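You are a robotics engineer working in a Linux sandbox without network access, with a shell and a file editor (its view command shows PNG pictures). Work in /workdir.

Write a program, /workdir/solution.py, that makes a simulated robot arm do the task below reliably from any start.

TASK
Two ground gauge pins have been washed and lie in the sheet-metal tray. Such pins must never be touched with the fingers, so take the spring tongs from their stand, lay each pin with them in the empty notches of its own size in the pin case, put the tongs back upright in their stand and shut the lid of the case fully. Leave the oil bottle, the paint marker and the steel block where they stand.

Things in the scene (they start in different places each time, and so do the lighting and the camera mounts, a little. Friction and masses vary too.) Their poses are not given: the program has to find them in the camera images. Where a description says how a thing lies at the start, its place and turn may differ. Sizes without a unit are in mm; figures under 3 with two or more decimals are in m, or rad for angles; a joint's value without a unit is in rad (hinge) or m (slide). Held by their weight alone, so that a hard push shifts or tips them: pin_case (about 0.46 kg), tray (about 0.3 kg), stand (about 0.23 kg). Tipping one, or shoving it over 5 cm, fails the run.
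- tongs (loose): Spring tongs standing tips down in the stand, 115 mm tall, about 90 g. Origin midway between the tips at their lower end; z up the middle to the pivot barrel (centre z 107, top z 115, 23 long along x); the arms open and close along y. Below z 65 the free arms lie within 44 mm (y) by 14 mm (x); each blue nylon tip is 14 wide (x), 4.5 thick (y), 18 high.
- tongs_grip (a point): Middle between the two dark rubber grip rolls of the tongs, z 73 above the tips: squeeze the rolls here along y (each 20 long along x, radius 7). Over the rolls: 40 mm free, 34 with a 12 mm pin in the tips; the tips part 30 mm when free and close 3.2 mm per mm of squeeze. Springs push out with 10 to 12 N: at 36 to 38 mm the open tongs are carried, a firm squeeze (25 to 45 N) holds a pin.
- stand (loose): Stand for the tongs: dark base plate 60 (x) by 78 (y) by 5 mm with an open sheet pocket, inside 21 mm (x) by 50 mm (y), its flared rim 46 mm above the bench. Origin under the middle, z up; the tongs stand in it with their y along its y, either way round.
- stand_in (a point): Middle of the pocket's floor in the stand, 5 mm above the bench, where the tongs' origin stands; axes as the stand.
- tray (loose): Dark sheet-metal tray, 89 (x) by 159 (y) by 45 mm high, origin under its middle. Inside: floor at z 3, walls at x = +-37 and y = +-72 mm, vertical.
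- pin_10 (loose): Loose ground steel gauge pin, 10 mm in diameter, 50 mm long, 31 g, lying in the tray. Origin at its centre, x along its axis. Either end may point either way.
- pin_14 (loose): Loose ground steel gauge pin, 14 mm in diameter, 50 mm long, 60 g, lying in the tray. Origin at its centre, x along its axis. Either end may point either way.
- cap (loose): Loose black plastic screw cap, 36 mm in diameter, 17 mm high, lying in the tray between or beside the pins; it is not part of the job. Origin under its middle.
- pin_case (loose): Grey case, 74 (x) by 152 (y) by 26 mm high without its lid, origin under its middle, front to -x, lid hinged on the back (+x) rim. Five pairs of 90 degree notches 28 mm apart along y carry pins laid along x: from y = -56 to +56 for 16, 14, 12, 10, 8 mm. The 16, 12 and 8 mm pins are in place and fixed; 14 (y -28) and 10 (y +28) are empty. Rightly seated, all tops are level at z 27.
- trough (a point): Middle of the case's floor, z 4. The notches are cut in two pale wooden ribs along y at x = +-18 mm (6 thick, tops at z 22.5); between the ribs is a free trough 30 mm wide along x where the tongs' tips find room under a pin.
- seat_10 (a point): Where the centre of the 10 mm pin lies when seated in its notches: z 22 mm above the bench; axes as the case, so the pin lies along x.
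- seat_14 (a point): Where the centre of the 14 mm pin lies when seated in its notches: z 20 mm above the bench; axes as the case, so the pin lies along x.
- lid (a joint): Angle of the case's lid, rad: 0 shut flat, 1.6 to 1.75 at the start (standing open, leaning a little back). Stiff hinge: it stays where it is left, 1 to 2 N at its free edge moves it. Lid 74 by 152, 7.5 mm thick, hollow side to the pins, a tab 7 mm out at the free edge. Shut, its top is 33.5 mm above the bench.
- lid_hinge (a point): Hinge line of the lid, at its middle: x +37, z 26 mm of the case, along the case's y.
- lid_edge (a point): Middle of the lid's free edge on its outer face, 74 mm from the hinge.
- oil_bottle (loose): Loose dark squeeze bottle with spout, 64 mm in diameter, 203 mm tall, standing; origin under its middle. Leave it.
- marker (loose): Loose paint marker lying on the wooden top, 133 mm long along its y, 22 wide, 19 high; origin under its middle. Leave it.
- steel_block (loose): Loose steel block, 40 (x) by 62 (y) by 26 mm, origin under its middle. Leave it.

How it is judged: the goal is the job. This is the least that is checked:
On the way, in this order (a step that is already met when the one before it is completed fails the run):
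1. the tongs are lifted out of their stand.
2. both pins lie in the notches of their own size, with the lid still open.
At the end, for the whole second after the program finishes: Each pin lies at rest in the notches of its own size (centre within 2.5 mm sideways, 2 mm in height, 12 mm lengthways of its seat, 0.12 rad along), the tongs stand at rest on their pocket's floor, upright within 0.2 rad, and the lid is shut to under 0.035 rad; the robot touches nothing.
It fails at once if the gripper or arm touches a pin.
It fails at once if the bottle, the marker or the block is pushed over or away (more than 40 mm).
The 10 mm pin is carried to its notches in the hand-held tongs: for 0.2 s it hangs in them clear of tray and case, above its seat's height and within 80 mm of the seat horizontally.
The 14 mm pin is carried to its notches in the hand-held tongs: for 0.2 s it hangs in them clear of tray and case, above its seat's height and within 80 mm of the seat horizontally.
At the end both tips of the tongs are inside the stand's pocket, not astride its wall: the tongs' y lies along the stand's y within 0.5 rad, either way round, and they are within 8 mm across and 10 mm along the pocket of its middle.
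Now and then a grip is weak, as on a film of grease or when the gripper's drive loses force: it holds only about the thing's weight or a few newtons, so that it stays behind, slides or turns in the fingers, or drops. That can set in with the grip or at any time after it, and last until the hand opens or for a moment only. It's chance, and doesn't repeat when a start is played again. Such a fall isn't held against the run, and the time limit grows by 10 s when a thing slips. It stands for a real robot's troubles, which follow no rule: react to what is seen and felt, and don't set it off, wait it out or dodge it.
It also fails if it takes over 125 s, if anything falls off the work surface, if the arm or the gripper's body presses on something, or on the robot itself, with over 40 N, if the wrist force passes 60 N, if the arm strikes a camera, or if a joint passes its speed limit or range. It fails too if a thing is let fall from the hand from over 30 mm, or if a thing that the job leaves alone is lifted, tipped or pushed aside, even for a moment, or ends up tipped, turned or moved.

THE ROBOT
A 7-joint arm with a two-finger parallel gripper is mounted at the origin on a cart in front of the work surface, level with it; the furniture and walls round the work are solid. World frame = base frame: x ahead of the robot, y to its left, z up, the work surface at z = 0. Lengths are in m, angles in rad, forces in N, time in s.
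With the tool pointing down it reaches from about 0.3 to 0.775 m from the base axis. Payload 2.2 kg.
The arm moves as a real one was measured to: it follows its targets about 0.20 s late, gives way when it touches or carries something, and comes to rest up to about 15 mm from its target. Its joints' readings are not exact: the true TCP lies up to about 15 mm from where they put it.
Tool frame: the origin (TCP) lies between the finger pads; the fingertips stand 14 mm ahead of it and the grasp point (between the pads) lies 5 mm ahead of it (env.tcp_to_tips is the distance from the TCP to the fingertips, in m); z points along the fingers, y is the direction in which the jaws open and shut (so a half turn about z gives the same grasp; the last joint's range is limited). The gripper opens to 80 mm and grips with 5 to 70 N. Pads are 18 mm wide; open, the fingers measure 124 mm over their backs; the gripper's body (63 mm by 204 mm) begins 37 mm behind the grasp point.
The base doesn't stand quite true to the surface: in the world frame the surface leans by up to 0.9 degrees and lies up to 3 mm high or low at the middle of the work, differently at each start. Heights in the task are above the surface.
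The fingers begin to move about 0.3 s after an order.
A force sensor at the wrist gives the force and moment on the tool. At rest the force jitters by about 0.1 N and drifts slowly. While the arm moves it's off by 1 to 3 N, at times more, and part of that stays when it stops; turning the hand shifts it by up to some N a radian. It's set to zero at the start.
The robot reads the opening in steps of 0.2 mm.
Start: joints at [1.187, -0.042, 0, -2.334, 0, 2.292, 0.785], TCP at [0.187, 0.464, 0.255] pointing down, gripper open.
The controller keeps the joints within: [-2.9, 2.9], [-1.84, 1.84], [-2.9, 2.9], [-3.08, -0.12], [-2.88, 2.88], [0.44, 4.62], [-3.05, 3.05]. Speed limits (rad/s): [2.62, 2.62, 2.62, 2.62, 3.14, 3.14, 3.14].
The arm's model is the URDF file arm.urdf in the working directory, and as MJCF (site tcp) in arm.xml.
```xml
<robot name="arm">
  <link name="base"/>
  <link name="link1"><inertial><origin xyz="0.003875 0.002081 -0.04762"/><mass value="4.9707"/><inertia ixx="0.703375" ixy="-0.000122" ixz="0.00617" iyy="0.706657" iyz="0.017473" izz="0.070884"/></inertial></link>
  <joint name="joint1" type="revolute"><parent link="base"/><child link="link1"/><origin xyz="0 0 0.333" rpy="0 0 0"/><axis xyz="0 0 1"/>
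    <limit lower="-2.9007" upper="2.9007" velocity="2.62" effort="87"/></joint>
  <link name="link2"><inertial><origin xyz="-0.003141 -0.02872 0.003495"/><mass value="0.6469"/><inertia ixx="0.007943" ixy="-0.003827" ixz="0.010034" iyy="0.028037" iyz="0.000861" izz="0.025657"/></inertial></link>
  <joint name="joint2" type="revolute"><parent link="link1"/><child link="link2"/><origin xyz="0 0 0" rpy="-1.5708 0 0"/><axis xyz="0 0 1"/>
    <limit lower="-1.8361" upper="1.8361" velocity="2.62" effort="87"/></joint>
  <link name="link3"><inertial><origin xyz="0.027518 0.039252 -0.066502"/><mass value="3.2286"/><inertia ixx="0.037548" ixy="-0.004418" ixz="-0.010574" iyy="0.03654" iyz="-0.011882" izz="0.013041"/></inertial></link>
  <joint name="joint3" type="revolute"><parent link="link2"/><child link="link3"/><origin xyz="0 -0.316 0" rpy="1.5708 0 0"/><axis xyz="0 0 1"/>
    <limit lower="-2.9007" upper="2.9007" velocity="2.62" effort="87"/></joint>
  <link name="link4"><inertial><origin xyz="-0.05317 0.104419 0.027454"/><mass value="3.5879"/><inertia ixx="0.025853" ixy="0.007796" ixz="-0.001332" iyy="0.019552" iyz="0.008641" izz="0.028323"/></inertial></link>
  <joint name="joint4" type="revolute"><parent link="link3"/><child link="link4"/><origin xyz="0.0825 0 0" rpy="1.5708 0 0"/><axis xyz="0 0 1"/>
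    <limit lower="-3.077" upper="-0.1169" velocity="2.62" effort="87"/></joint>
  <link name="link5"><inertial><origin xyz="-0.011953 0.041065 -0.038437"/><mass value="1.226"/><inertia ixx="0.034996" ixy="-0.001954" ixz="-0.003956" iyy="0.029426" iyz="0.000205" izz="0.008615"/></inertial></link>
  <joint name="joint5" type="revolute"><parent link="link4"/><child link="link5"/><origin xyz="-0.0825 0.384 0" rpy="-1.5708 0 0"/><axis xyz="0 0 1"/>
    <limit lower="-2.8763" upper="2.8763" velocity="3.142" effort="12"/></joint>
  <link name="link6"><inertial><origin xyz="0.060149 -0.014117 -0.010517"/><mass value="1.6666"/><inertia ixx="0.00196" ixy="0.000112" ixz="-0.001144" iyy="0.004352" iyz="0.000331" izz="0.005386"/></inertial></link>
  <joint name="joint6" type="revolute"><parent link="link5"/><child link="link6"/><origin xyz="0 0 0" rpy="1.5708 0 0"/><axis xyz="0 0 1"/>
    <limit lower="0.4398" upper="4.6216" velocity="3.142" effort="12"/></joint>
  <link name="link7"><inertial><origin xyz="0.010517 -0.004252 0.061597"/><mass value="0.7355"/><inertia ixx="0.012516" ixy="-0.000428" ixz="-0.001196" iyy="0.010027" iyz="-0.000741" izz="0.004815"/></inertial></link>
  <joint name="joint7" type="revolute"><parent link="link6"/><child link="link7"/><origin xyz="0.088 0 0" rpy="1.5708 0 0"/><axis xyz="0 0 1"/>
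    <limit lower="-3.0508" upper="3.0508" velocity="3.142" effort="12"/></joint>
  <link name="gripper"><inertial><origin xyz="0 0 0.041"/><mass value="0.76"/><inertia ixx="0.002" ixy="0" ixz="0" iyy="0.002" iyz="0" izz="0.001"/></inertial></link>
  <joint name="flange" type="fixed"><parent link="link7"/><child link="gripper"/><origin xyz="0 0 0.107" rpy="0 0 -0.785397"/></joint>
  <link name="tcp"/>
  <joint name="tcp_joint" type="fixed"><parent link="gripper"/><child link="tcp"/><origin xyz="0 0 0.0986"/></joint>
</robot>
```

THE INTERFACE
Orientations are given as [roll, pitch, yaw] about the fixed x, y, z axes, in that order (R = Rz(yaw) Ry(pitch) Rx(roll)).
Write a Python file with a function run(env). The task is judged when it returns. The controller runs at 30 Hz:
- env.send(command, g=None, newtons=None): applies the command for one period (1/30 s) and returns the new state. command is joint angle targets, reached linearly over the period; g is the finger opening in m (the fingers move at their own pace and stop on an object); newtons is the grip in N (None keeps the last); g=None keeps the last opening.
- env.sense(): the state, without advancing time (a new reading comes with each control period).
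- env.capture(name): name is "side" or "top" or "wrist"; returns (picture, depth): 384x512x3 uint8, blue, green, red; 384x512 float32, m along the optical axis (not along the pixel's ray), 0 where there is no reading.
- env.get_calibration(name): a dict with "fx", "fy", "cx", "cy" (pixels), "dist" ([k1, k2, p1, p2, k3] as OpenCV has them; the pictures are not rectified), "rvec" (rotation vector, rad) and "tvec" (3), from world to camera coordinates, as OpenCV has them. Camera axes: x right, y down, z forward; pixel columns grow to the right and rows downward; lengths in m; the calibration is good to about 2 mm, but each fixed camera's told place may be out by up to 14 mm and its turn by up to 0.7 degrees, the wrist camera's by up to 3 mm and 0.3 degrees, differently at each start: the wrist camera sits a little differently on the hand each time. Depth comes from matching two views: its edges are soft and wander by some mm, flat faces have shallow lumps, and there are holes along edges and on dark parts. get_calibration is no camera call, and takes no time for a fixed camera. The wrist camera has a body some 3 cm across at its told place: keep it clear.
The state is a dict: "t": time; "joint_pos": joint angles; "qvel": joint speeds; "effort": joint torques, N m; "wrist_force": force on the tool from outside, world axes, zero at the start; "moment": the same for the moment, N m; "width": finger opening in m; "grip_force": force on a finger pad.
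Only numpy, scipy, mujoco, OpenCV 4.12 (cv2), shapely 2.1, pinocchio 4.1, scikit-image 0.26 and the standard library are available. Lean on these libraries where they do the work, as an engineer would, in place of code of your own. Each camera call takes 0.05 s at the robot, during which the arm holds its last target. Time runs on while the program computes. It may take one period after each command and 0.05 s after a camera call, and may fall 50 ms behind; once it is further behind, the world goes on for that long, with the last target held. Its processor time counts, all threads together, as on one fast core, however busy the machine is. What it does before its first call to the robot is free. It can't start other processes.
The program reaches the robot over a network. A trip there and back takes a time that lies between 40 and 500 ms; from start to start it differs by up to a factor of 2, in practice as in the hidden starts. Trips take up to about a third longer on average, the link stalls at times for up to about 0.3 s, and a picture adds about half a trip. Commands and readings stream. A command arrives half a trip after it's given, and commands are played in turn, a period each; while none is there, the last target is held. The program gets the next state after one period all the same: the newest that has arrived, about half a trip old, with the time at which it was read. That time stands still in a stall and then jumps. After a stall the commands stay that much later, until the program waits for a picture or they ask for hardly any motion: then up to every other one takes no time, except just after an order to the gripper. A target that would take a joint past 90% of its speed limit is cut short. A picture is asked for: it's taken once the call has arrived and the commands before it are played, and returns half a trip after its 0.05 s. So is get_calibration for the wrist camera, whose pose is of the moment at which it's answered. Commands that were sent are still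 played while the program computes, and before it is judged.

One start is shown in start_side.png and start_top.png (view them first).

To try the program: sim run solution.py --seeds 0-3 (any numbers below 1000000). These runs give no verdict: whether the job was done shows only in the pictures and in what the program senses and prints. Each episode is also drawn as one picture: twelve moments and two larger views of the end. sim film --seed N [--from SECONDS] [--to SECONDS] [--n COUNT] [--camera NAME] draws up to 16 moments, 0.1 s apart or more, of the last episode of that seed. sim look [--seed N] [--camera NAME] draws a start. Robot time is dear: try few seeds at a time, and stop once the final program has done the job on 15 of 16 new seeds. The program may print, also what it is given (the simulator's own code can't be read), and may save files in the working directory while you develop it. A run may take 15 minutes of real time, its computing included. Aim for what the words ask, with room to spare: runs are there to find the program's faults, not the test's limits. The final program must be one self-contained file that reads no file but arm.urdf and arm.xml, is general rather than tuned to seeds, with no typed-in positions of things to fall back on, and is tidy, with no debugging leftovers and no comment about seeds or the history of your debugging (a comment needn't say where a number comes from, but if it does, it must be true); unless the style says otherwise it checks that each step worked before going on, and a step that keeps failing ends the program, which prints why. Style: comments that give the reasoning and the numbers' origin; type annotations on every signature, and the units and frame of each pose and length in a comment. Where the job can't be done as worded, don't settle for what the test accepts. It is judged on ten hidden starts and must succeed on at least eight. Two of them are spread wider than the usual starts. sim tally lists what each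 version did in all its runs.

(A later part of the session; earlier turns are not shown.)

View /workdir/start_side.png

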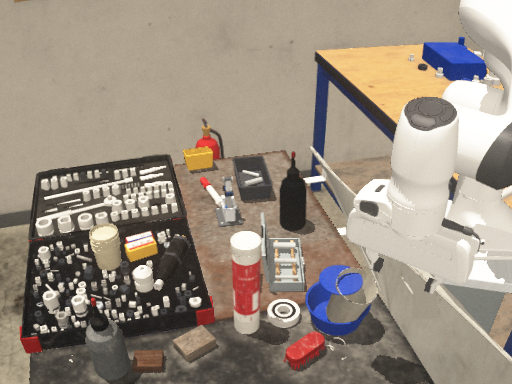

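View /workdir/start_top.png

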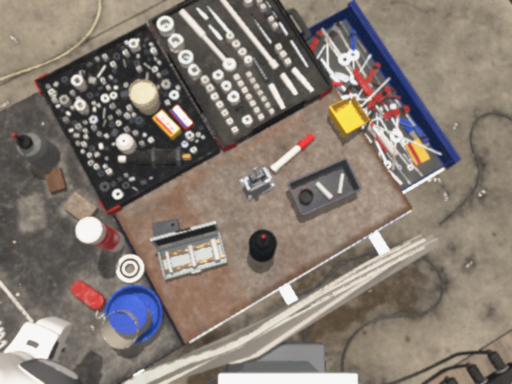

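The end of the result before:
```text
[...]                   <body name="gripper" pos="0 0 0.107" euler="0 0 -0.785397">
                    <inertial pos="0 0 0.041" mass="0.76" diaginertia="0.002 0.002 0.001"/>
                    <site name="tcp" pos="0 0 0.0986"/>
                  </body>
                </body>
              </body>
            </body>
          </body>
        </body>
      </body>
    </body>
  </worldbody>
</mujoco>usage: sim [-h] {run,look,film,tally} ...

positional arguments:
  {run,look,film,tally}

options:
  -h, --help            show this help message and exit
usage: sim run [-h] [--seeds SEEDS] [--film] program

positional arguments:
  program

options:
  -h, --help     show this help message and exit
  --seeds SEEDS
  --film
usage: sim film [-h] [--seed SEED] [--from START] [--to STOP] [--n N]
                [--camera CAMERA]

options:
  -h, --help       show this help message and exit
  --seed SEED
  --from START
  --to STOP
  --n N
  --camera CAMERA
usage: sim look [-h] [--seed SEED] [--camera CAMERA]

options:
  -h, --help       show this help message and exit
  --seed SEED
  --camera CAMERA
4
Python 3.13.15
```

```bash
cd /workdir; for s in 0 1 2 3 4 5; do sim look --seed $s --camera top; done; sim look --seed 0 --camera wrist; sim look --seed 0 --camera side; ls pics; sim tally
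```

```text
picture: /workdir/pics/look_1.png
picture: /workdir/pics/look_2.png
picture: /workdir/pics/look_3.png
picture: /workdir/pics/look_4.png
picture: /workdir/pics/look_5.png
picture: /workdir/pics/look_6.png
picture: /workdir/pics/look_7.png
picture: /workdir/pics/look_8.png
look_1.png
look_2.png
look_3.png
look_4.png
look_5.png
look_6.png
look_7.png
look_8.png
no runs yet
```

```bash
cd /workdir; python -c "
import cv2,numpy as np
ims=[cv2.imread(f'pics/look_{i}.png') for i in range(1,9)]
print([i.shape for i in ims])
ims=[cv2.resize(i,(768,576),interpolation=cv2.INTER_CUBIC) for i in ims]
cv2.imwrite('m1.png',np.vstack([np.hstack(ims[0:2]),np.hstack(ims[2:4])]))
cv2.imwrite('m2.png',np.vstack([np.hstack(ims[4:6]),np.hstack(ims[6:8])]))
"
```

View /workdir/m1.png

View /workdir/m2.png

```text
[(384, 512, 3), (384, 512, 3), (384, 512, 3), (384, 512, 3), (384, 512, 3), (384, 512, 3), (384, 512, 3), (384, 512, 3)]
```

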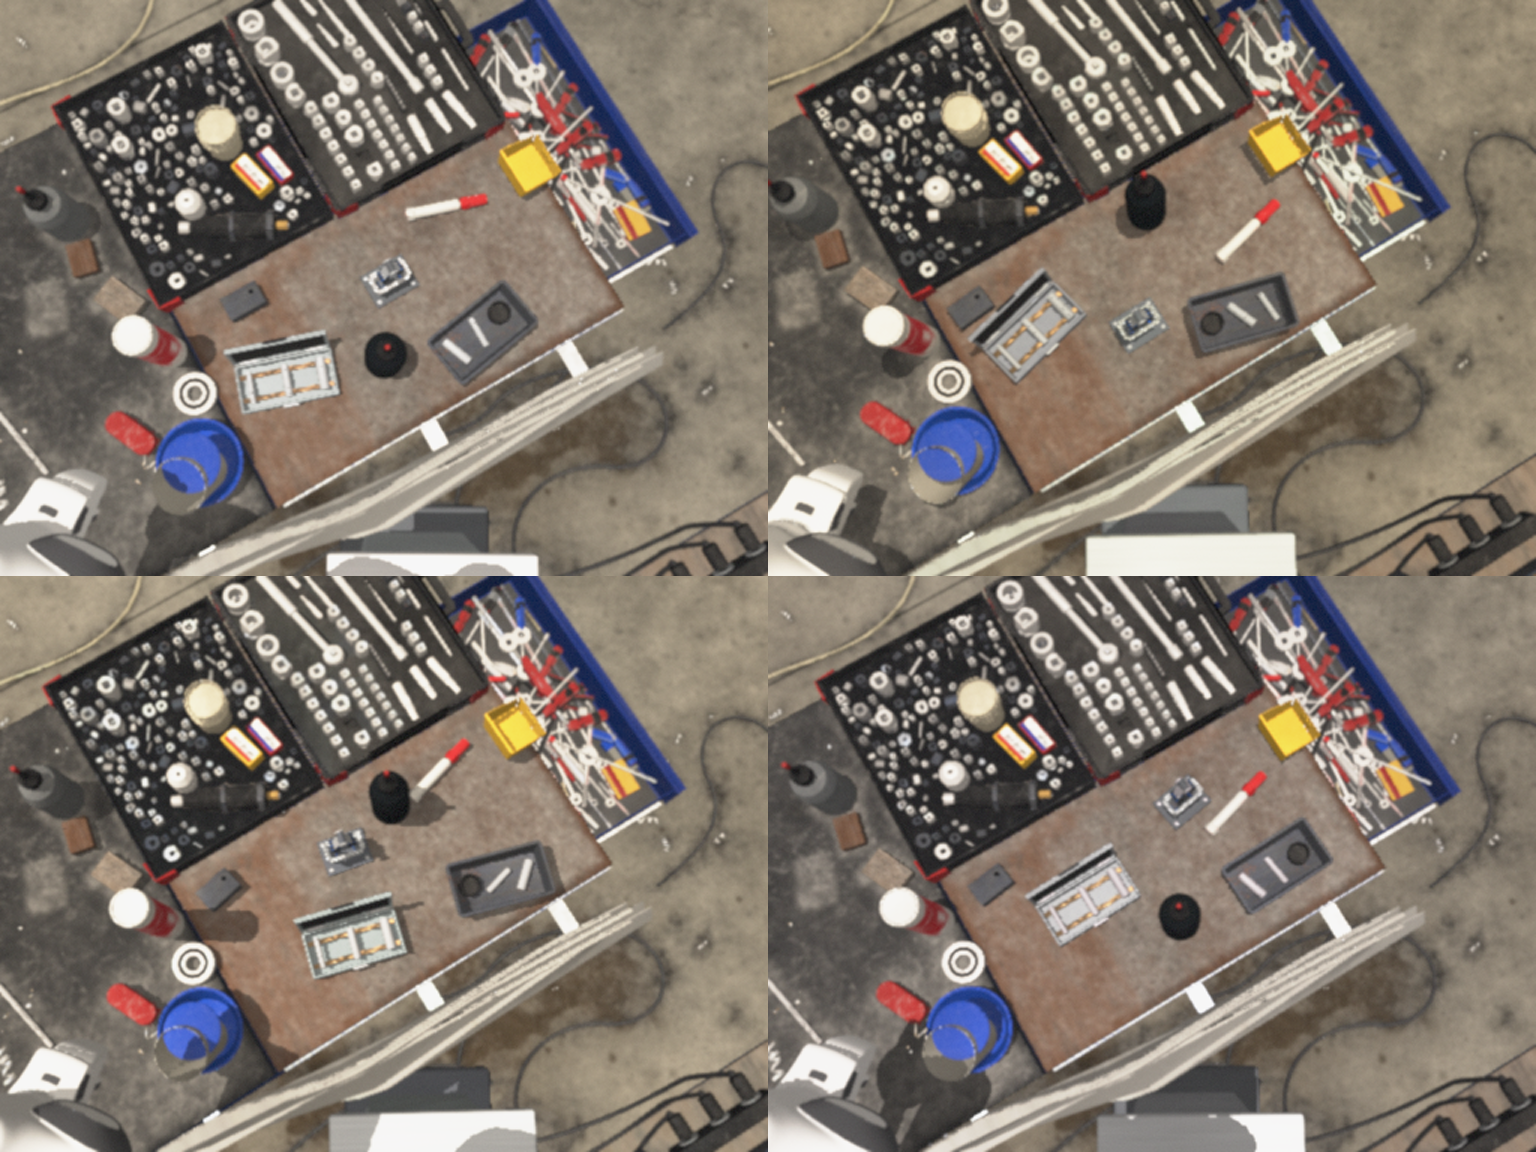

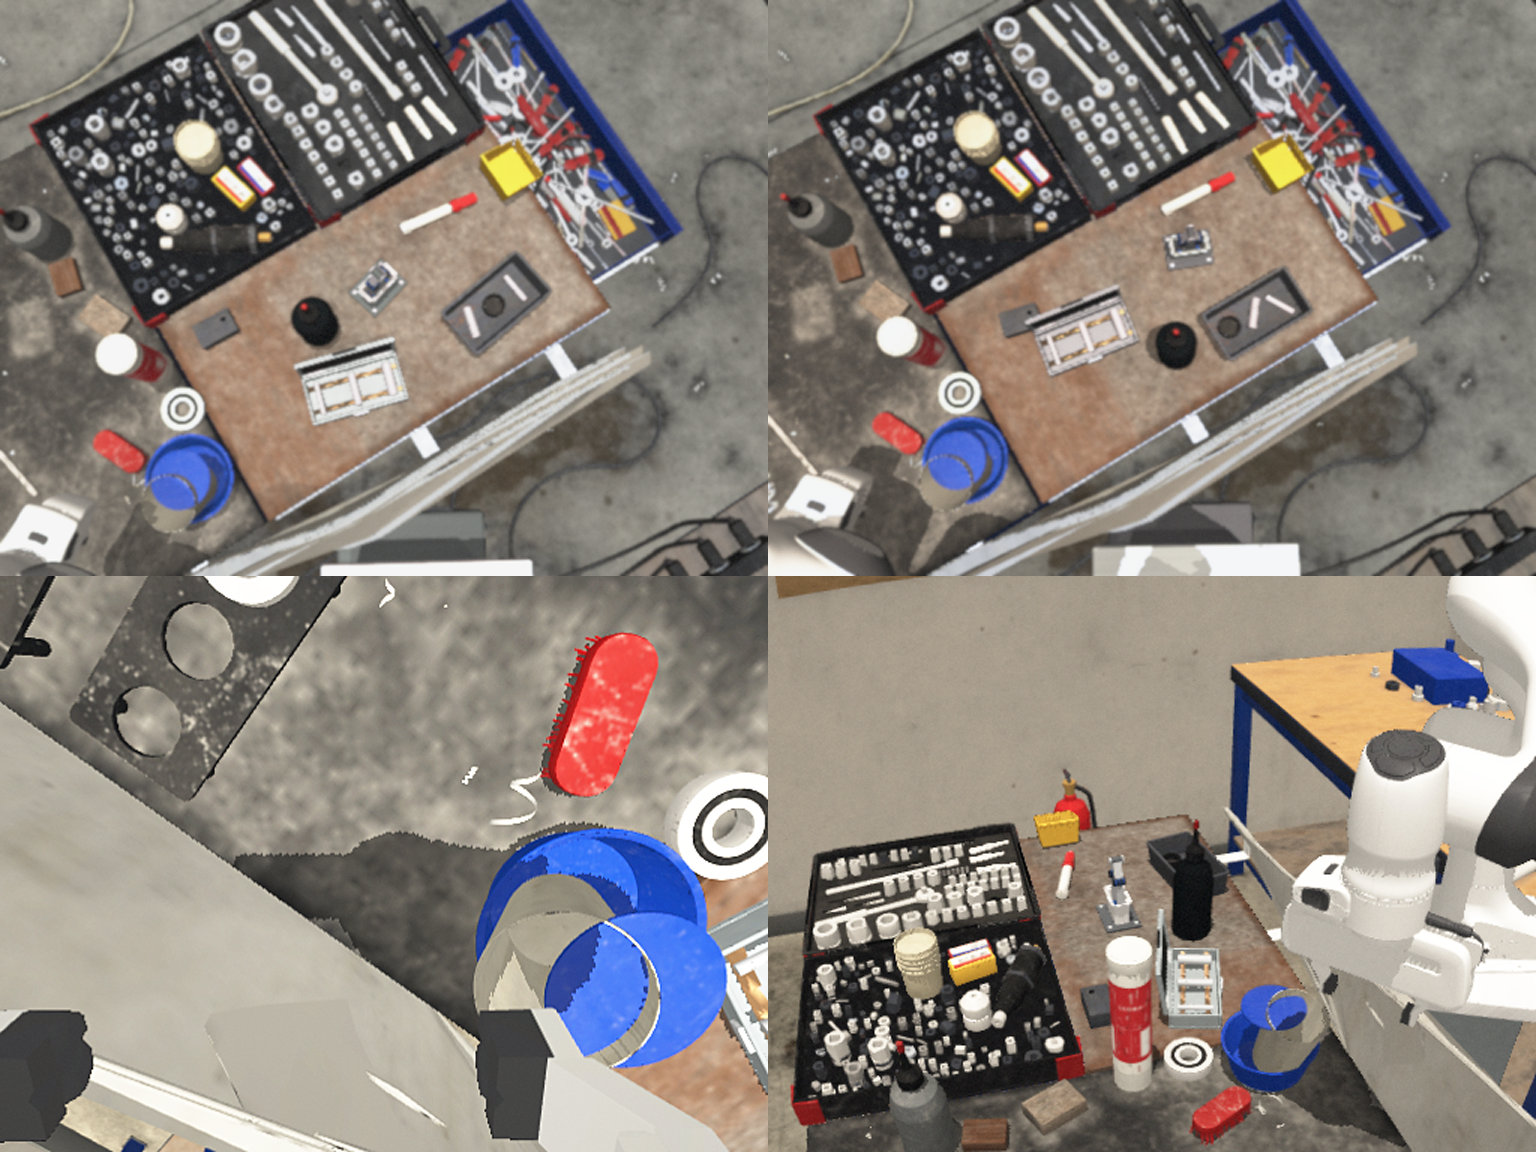

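```bash
cd /workdir; mkdir -p data; cat > probe0.py <<'E'
import pickle, time, numpy as np
def run(env):
    out={}
    s=env.sense(); print(s, env.tcp_to_tips, [a for a in dir(env) if not a.startswith('_')])
    for n in ('top','side','wrist'):
        out[n]=(env.capture(n),env.get_calibration(n)); print(n,out[n][1],env.sense()['t'])
    out['s']=s
    q=np.array(s['joint_pos'])
    for i in range(10): print(env.send(q)['t'],end=' ')
    pickle.dump(out,open('data/p0.pkl','wb'))
E
sim run probe0.py --seeds 0
```

```text
seed 0: ran (3.23 s)
  peaks (forces smoothed over 0.04 s; joint_speed as a share of its limit): {'wrist_N': 0.03, 'joint_speed': 0.0}
  printed:
    {'t': 0.0, 'joint_pos': array([ 1.18687320e+00, -4.24308082e-02,  1.27604623e-04, -2.33423012e+00,
           -1.46090604e-08,  2.29245745e+00,  7.85450280e-01]), 'qvel': array([-3.79017993e-03, -1.23040021e-03, -3.19793360e-03,  8.16636202e-06,
            1.81059053e-03,  5.51526163e-03,  5.84019221e-04]), 'effort': array([-9.17002227e-02, -2.68889495e+01, -1.25647480e-01,  2.04682636e+01,
            4.61269407e-01,  2.22233324e+00,  1.02832858e-03]), 'wrist_force': array([0., 0., 0.]), 'moment': array([-0.00351403, -0.00227301, -0.00528566]), 'grip_force': 0.0, 'width': 0.080494} 0.0136 ['PlanningError', 'capture', 'get_calibration', 'send', 'sense', 'tcp_to_tips']
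    top {'fx': 578.7831008326882, 'fy': 578.7831008326882, 'cx': 257.2347944034987, 'cy': 189.4518348450421, 'dist': array([0.04586829, 0.        , 0.        , 0.        , 0.        ]), 'rvec': array([ 2.11958058, -2.12744114,  0.18650076]), 'tvec': array([0.07352732, 0.56441382, 1.3036719 ])} 0.2667
    side {'fx': 547.0429312539145, 'fy': 547.0429312539145, 'cx': 249.10175377303017, 'cy': 191.69817174642364, 'dist': array([-0.2462795,  0.       ,  0.       ,  0.       ,  0.       ]), 'rvec': array([ 0.32792934, -2.63571321,  1.42469849]), 'tvec': array([0.5283253 , 0.11099026, 1.29666275])} 0.725
    wrist {'fx': 346.2063570905982, 'fy': 346.2063570905982, 'cx': 252.6043326978259, 'cy': 192.06867559838778, 'dist': array([-0.00396127,  0.        ,  0.        ,  0.        ,  0.        ]), 'rvec': array([-2.7840645 ,  0.54277468,  0.08658372]), 'tvec': array([-0.01895788,  0.43553044,  0.48905317])} 1.35
    1.3833 1.4167 1.4417 1.4917 1.5167 1.5333 1.5833 1.6083 1.6333 1.675 
seed 0 drawn, picture: /workdir/pics/film_1_0.png
1 run
```

```bash
cd /workdir; cat > lib0.py <<'E'
import cv2,numpy as np,mujoco,pickle
from scipy.spatial.transform import Rotation as Ro
def cloud(dep,c):
    K=np.array([[c['fx'],0,c['cx']],[0,c['fy'],c['cy']],[0,0,1]])
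    v,u=np.mgrid[:384,:512]
    n=cv2.undistortPoints(np.stack([u,v],-1).reshape(-1,1,2).astype(np.float64),K,c['dist']).reshape(384,512,2)
    P=np.dstack([n,np.ones((384,512))])*dep[...,None]
    R=cv2.Rodrigues(c['rvec'])[0]
    return (P-c['tvec'])@R
def campose(c):
    R=cv2.Rodrigues(c['rvec'])[0];T=np.eye(4);T[:3,:3]=R.T;T[:3,3]=-R.T@c['tvec'];return T
m=mujoco.MjModel.from_xml_path('arm.xml');d=mujoco.MjData(m)
def fk(q):
    d.qpos[:]=q;mujoco.mj_kinematics(m,d);T=np.eye(4);T[:3,:3]=d.site_xmat[0].reshape(3,3);T[:3,3]=d.site_xpos[0];return T
np.set_printoptions(precision=4,suppress=True,linewidth=150)
E
python -c "
import matplotlib" ; cat > a0.py <<'E'
from lib0 import *
o=pickle.load(open('data/p0.pkl','rb'))
for n in ('top','side','wrist'): print(n,campose(o[n][1]))
T=fk(o['s']['joint_pos']);print(T);print(np.linalg.inv(T)@campose(o['wrist'][1]))
rows=[]
for n in ('top','side','wrist'):
    (im,dep),c=o[n];P=cloud(dep,c)
    h=cv2.applyColorMap(np.clip((P[...,2]+.02)/.3*255,0,255).astype(np.uint8),cv2.COLORMAP_TURBO);h[dep==0]=0
    rows.append(np.hstack([im,h]))
cv2.imwrite('m1.png',cv2.resize(np.vstack(rows),None,fx=1.3,fy=1.3))
(im,dep),c=o['top'];P=cloud(dep,c)[dep>0];C=im[dep>0]
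H=np.full((500,500),-1.);I=np.zeros((500,500,3),np.uint8)
r=((1.0-P[:,0])/.002).astype(int);cc=((.6-P[:,1])/.002).astype(int)
ok=(r>=0)&(r<500)&(cc>=0)&(cc<500);od=np.argsort(P[ok,2])
H[r[ok][od],cc[ok][od]]=P[ok,2][od];I[r[ok][od],cc[ok][od]]=C[ok][od]
h=cv2.applyColorMap(np.clip((H+.02)/.3*255,0,255).astype(np.uint8),cv2.COLORMAP_TURBO)
out=[]
for a in (I,h):
    a=cv2.resize(cv2.dilate(a,np.ones((2,2))),None,fx=1.8,fy=1.8)
    for k in range(10):
        cv2.line(a,(k*90,0),(k*90,900),(255,255,255),1);cv2.line(a,(0,k*90),(900,k*90),(255,255,255),1)
        cv2.putText(a,f'{.6-k*.1:.1f}',(k*90+2,12),0,.5,(0,255,255));cv2.putText(a,f'{1-k*.1:.1f}',(2,k*90+14),0,.5,(0,255,255))
    out.append(a)
cv2.imwrite('m2.png',np.hstack(out))
E
python a0.py
```

View /workdir/m1.png

View /workdir/m2.png

```text
top [[-0.0031 -0.9836  0.1805  0.3201]
 [-1.      0.0042  0.0059  0.0634]
 [-0.0066 -0.1805 -0.9836  1.3846]
 [ 0.      0.      0.      1.    ]]
side [[-0.9683 -0.1294  0.2137  0.2488]
 [-0.2497  0.5314 -0.8095  1.1226]
 [-0.0088 -0.8372 -0.5468  0.8066]
 [ 0.      0.      0.      1.    ]]
wrist [[ 0.9267 -0.3576 -0.1157  0.2299]
 [-0.3758 -0.8827 -0.2821  0.5153]
 [-0.0013  0.3049 -0.9524  0.333 ]
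 [ 0.      0.      0.      1.    ]]
[[ 0.3745  0.9272  0.0002  0.1872]
 [ 0.9272 -0.3745  0.0006  0.4637]
 [ 0.0007 -0.     -1.      0.2551]
 [ 0.      0.      0.      1.    ]]
[[-0.0014 -0.9522 -0.3055  0.0639]
 [ 1.     -0.001  -0.0017  0.0202]
 [ 0.0013 -0.3055  0.9522 -0.0778]
 [ 0.      0.      0.      1.    ]]
Traceback (most recent call last):
  File "<string>", line 2, in <module>
    import matplotlib
ModuleNotFoundError: No module named 'matplotlib'
```

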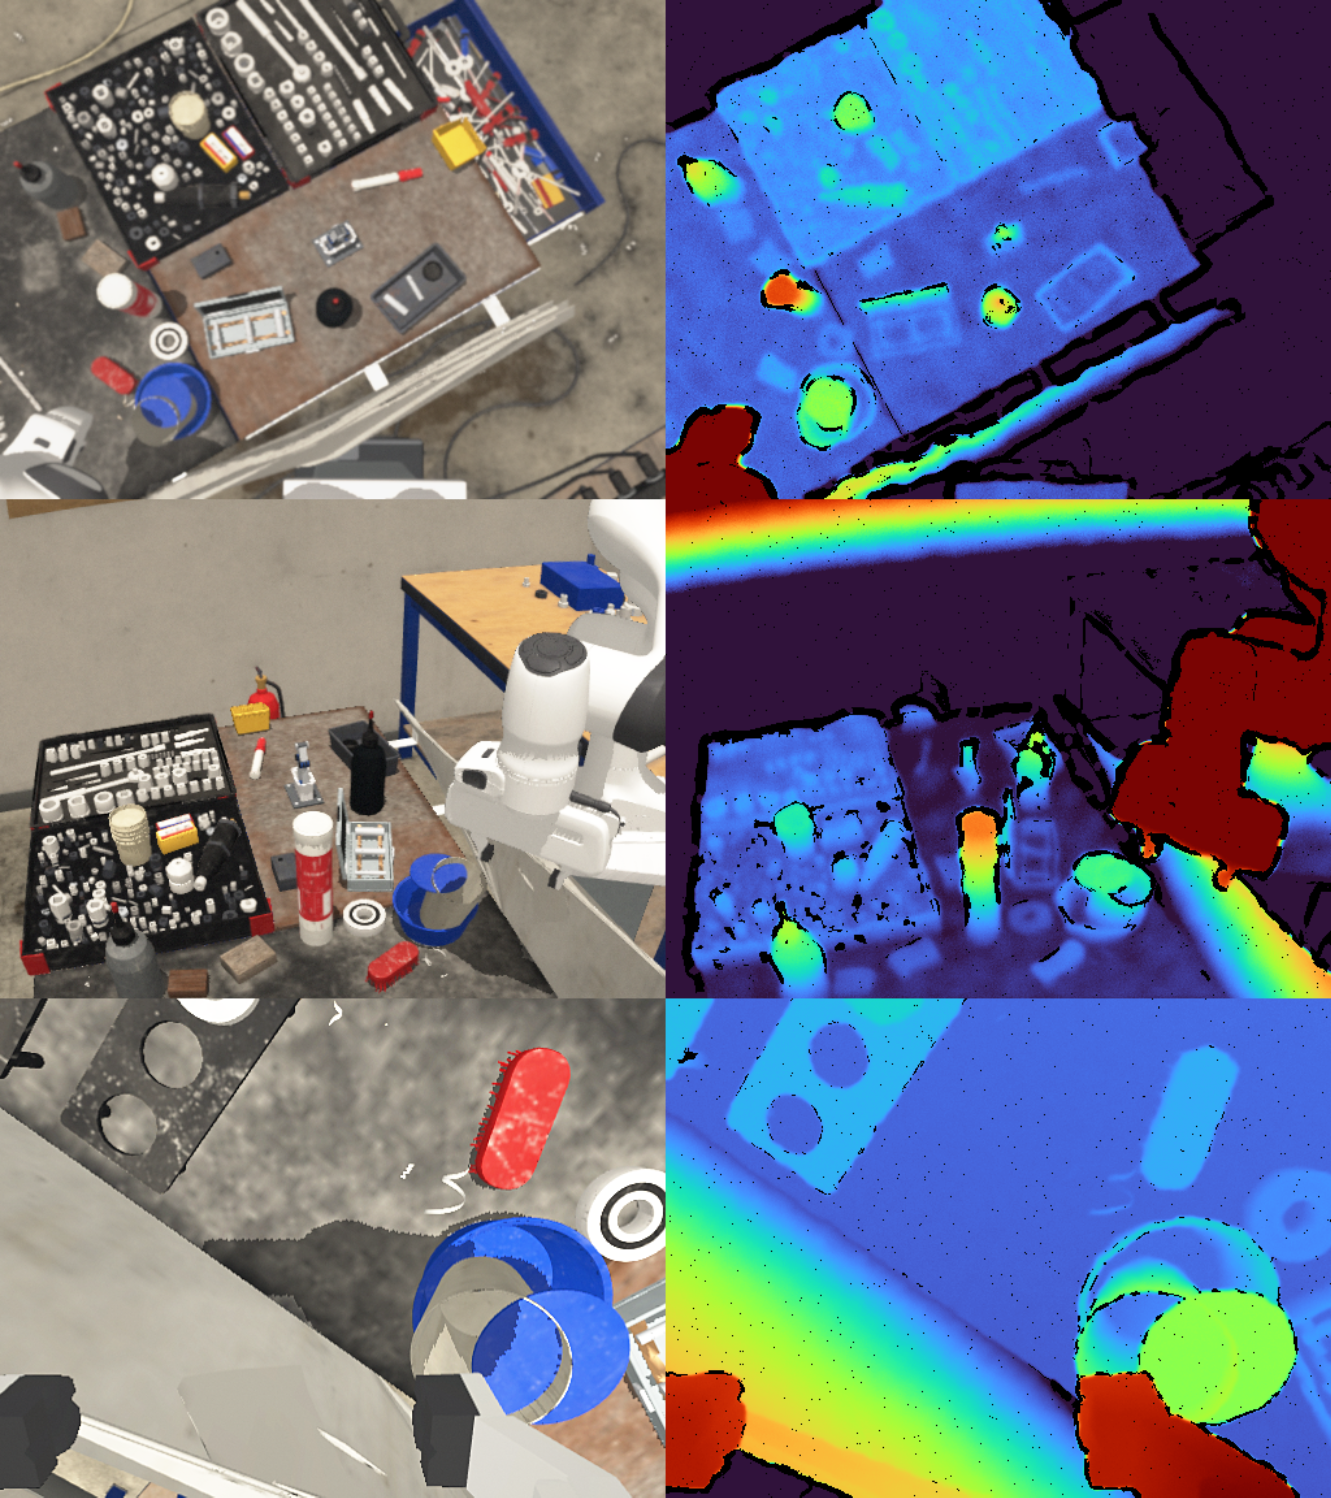

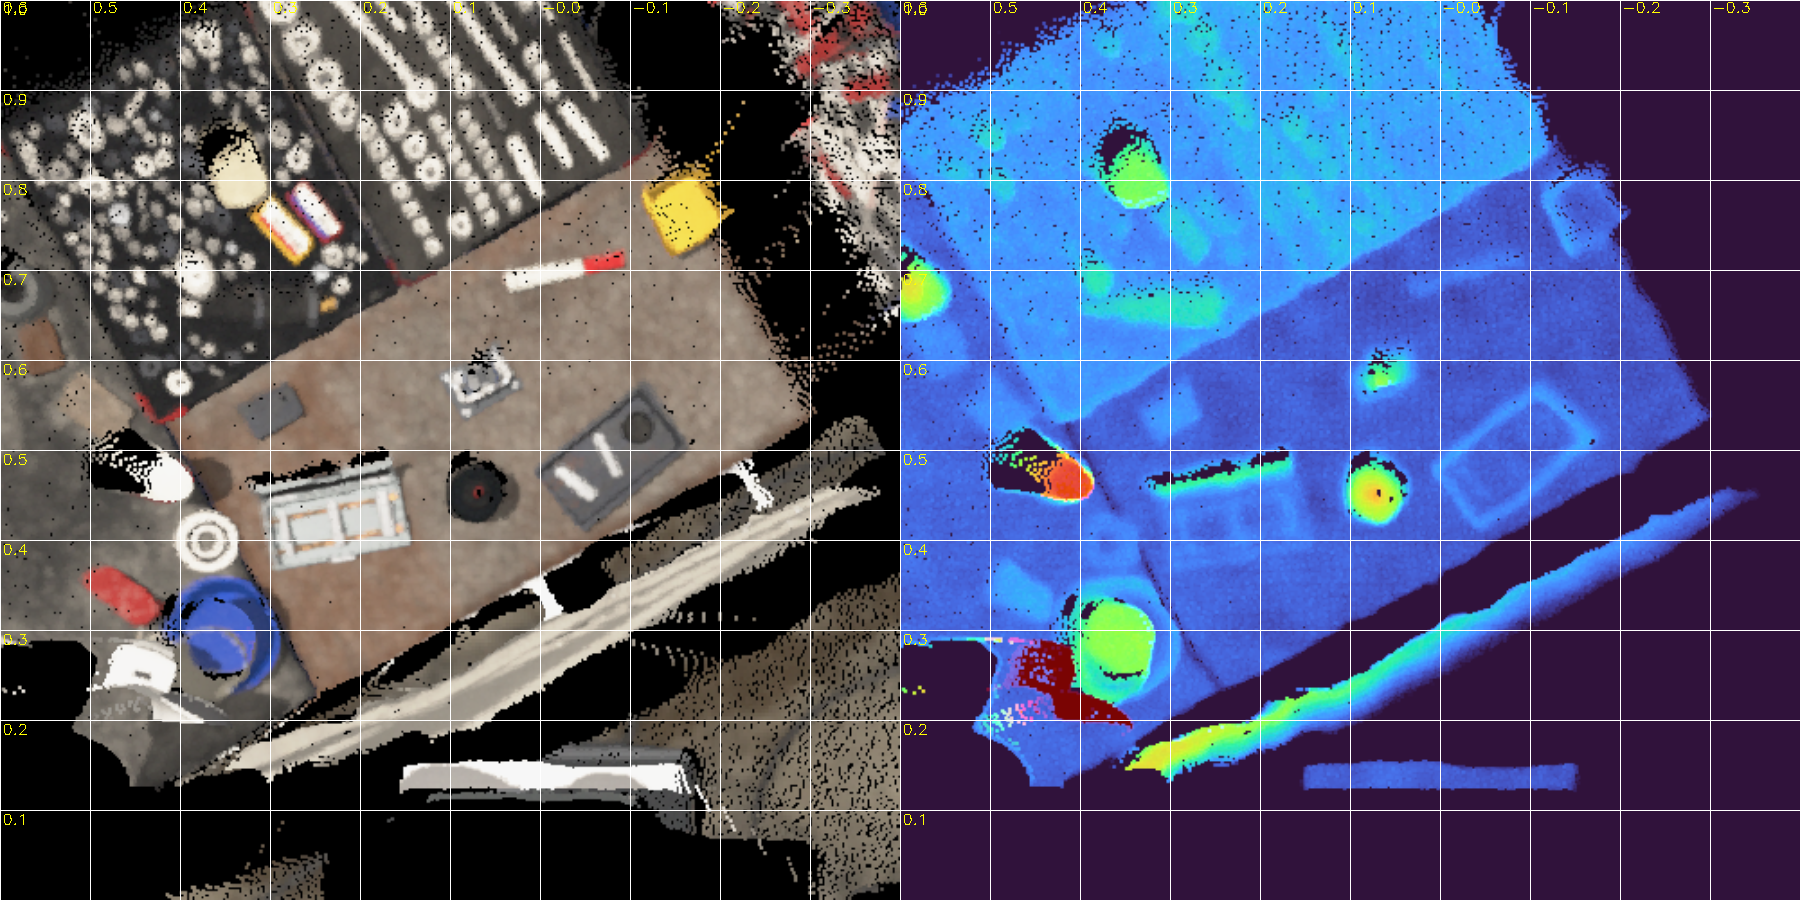

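```bash
cd /workdir; cat > pbase.txt <<'E'
import pickle, numpy as np, mujoco, cv2
from scipy.spatial.transform import Rotation as Ro
m=mujoco.MjModel.from_xml_path('arm.xml');d=mujoco.MjData(m)
def fk(q):
    d.qpos[:]=q;mujoco.mj_kinematics(m,d);T=np.eye(4);T[:3,:3]=d.site_xmat[0].reshape(3,3);T[:3,3]=d.site_xpos[0];return T
def jac(q):
    fk(q);mujoco.mj_comPos(m,d);J=np.zeros((6,7));mujoco.mj_jacSite(m,d,J[:3],J[3:],0);return J
def ik(T,q):
    q=q.copy()
    for i in range(30):
        C=fk(q);e=np.r_[T[:3,3]-C[:3,3],Ro.from_matrix(T[:3,:3]@C[:3,:3].T).as_rotvec()]
        if np.abs(e).max()<1e-5:break
        J=jac(q);J[:,2]=0
        q+=np.linalg.lstsq(J,e,rcond=None)[0]
    return q
def pose(x,y,z,yaw):
    T=np.eye(4);T[:3,:3]=Ro.from_euler('xyz',[np.pi,0,yaw]).as_matrix();T[:3,3]=x,y,z;return T
class A:
    def __init__(s,env):
        s.env=env;s.s=env.sense();s.q=np.array(s.s['joint_pos']);s.log=[];s.pics=[];s.p=np.array([.187,.464,.255,1.187]);s.off=np.zeros(7)
    def send(s,q,g=None,n=None):
        s.q=q;s.s=s.env.send(q+s.off,g,n);s.log.append((q+s.off,q,g,n,s.s))
    def go(s,p,T):
        p=np.array(p,float);N=int(T*30);p0=s.p
        for i in range(1,N+1):
            u=i/N;u=u**3*(10-15*u+6*u*u);s.send(ik(pose(*(p0+(p-p0)*u)),s.q))
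        s.p=p
    def hold(s,T,g=None,n=None):
        for i in range(int(T*30)):s.send(s.q,g,n)
    def pic(s,name='wrist'):
        a=s.env.capture(name);c=s.env.get_calibration(name);s.send(s.q);s.pics.append((a,c,s.s,len(s.log)))
E
cat pbase.txt > probe1.py; cat >> probe1.py <<'E'
def run(env):
    a=A(env)
    a.go([.187,.464,.34,1.187],1);a.go([.45,.15,.34,3.4],2.5);a.hold(1);a.pic()
    a.go([.43,.23,.23,3.35],1.2);a.hold(1);a.pic()
    a.go([.425,.245,.15,3.35],1);a.hold(1);a.pic()
    a.go([.43,.23,.28,3.35],1);a.go([.58,.065,.28,3.6],1.3);a.hold(1);a.pic()
    a.go([.58,.065,.18,3.6],1);a.hold(1);a.pic()
    a.go([.58,.065,.27,3.6],1);a.go([.49,-.08,.24,3.7],1.3);a.hold(1);a.pic()
    # slow ramps: friction and stiffness
    p=a.p.copy()
    for k in range(3):
        e=np.zeros(4);e[k]=.02
        a.go(p+e,1);a.hold(.7);a.go(p,1);a.hold(.7)
    a.pic()
    a.hold(1.5,.038,20);a.pic();a.hold(1.2,0.0,20);a.pic()
    pickle.dump((a.log,a.pics),open('data/p1.pkl','wb'))
E
sim run probe1.py --seeds 0
cat > a1.py <<'E'
from lib0 import *
log,pics=pickle.load(open('data/p1.pkl','rb'))
rows=[]
for (im,dep),c,s,k in pics:
    T=fk(s['joint_pos']);X=np.linalg.inv(T)@campose(c);print(round(s['t'],2),X[:3,3],Ro.from_matrix(X[:3,:3]).as_rotvec(),'err',(T-fk(log[k-1][0]))[:3,3]*1e3,(s['joint_pos']-log[k-1][0])*1e3, s['wrist_force'],s['width'])
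    P=cloud(dep,c)
    h=cv2.applyColorMap(np.clip((P[...,2]+.02)/.15*255,0,255).astype(np.uint8),cv2.COLORMAP_TURBO);h[dep==0]=0
    rows.append(np.hstack([im,h]))
cv2.imwrite('m1.png',cv2.resize(np.vstack(rows[:3]),None,fx=1.5,fy=1.5))
cv2.imwrite('m2.png',cv2.resize(np.vstack(rows[3:6]),None,fx=1.5,fy=1.5))
E
python a1.py
```

View /workdir/m1.png

View /workdir/m2.png

```text
seed 0: ran (38.08 s)
  peaks (forces smoothed over 0.04 s; joint_speed as a share of its limit): {'wrist_N': 1.27, 'joint_speed': 0.68}
seed 0 drawn, picture: /workdir/pics/film_2_0.png
1 run
5.06 [ 0.0639  0.0202 -0.0777] [-0.2424 -0.2449  1.5583] err [-5.0994 -0.7008 -3.244 ] [ 12.6802 -13.1998 -10.9526 -22.4872   0.0267  10.8662  16.8599] [-3.8986 -4.2383 -0.2461] 0.080494
7.96 [ 0.0639  0.0202 -0.0778] [-0.2426 -0.2449  1.5583] err [-0.4915 -3.6037 -0.6357] [ -4.4867   1.5834  -1.5932   4.0193   0.0024 -17.7261 -20.1765] [-3.8078 -4.075  -0.0975] 0.080494
10.65 [ 0.0639  0.0202 -0.0778] [-0.2426 -0.2449  1.5581] err [-0.6733 -5.1864 -0.6991] [ -6.8763  -1.6411  -1.5931  -0.325    0.1028 -15.9967 -21.5321] [-3.6133 -4.5812  0.116 ] 0.080494
14.64 [ 0.0639  0.0202 -0.0778] [-0.2426 -0.245   1.5583] err [-3.9453 -1.3027 -3.0923] [  4.8442 -12.3388  -6.3052 -27.5149   0.0332  24.4341  14.8661] [-3.5298 -5.195  -0.3076] 0.080494
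17.31 [ 0.0639  0.0202 -0.0778] [-0.2425 -0.2449  1.5583] err [-1.7618 -1.1715 -2.1287] [  4.8217   5.4476  -6.2807   6.4537   0.0529 -18.5127  14.783 ] [-3.6293 -5.0261  0.0537] 0.080494
21.32 [ 0.0639  0.0202 -0.0778] [-0.2425 -0.2448  1.5584] err [ 3.5757  0.2173 -4.2606] [  8.1879  26.8244  -6.6072  26.4556  -0.0037 -23.5193  47.3899] [-2.8011 -5.0996 -0.2142] 0.080494
32.42 [ 0.0638  0.0202 -0.0778] [-0.2426 -0.2449  1.5582] err [-1.074   3.4186  1.0545] [  7.3283   1.08    -0.8686   8.8632   0.0198 -24.908   47.5659] [-3.0564 -5.1088  0.1974] 0.080494
34.65 [ 0.0639  0.0202 -0.0778] [-0.2426 -0.2449  1.5583] err [-1.057   3.4617  1.0673] [  7.3914   1.0733  -0.8331   8.8852  -0.018  -24.9056  47.541 ] [-3.2222 -5.2765  0.3718] 0.038078
36.55 [ 0.0639  0.0202 -0.0778] [-0.2426 -0.2449  1.5583] err [-1.0641  3.444   1.0785] [  7.3591   1.0448  -0.8364   8.8849  -0.0283 -24.9386  47.565 ] [-3.196  -5.0432  0.2518] 0.000482
```

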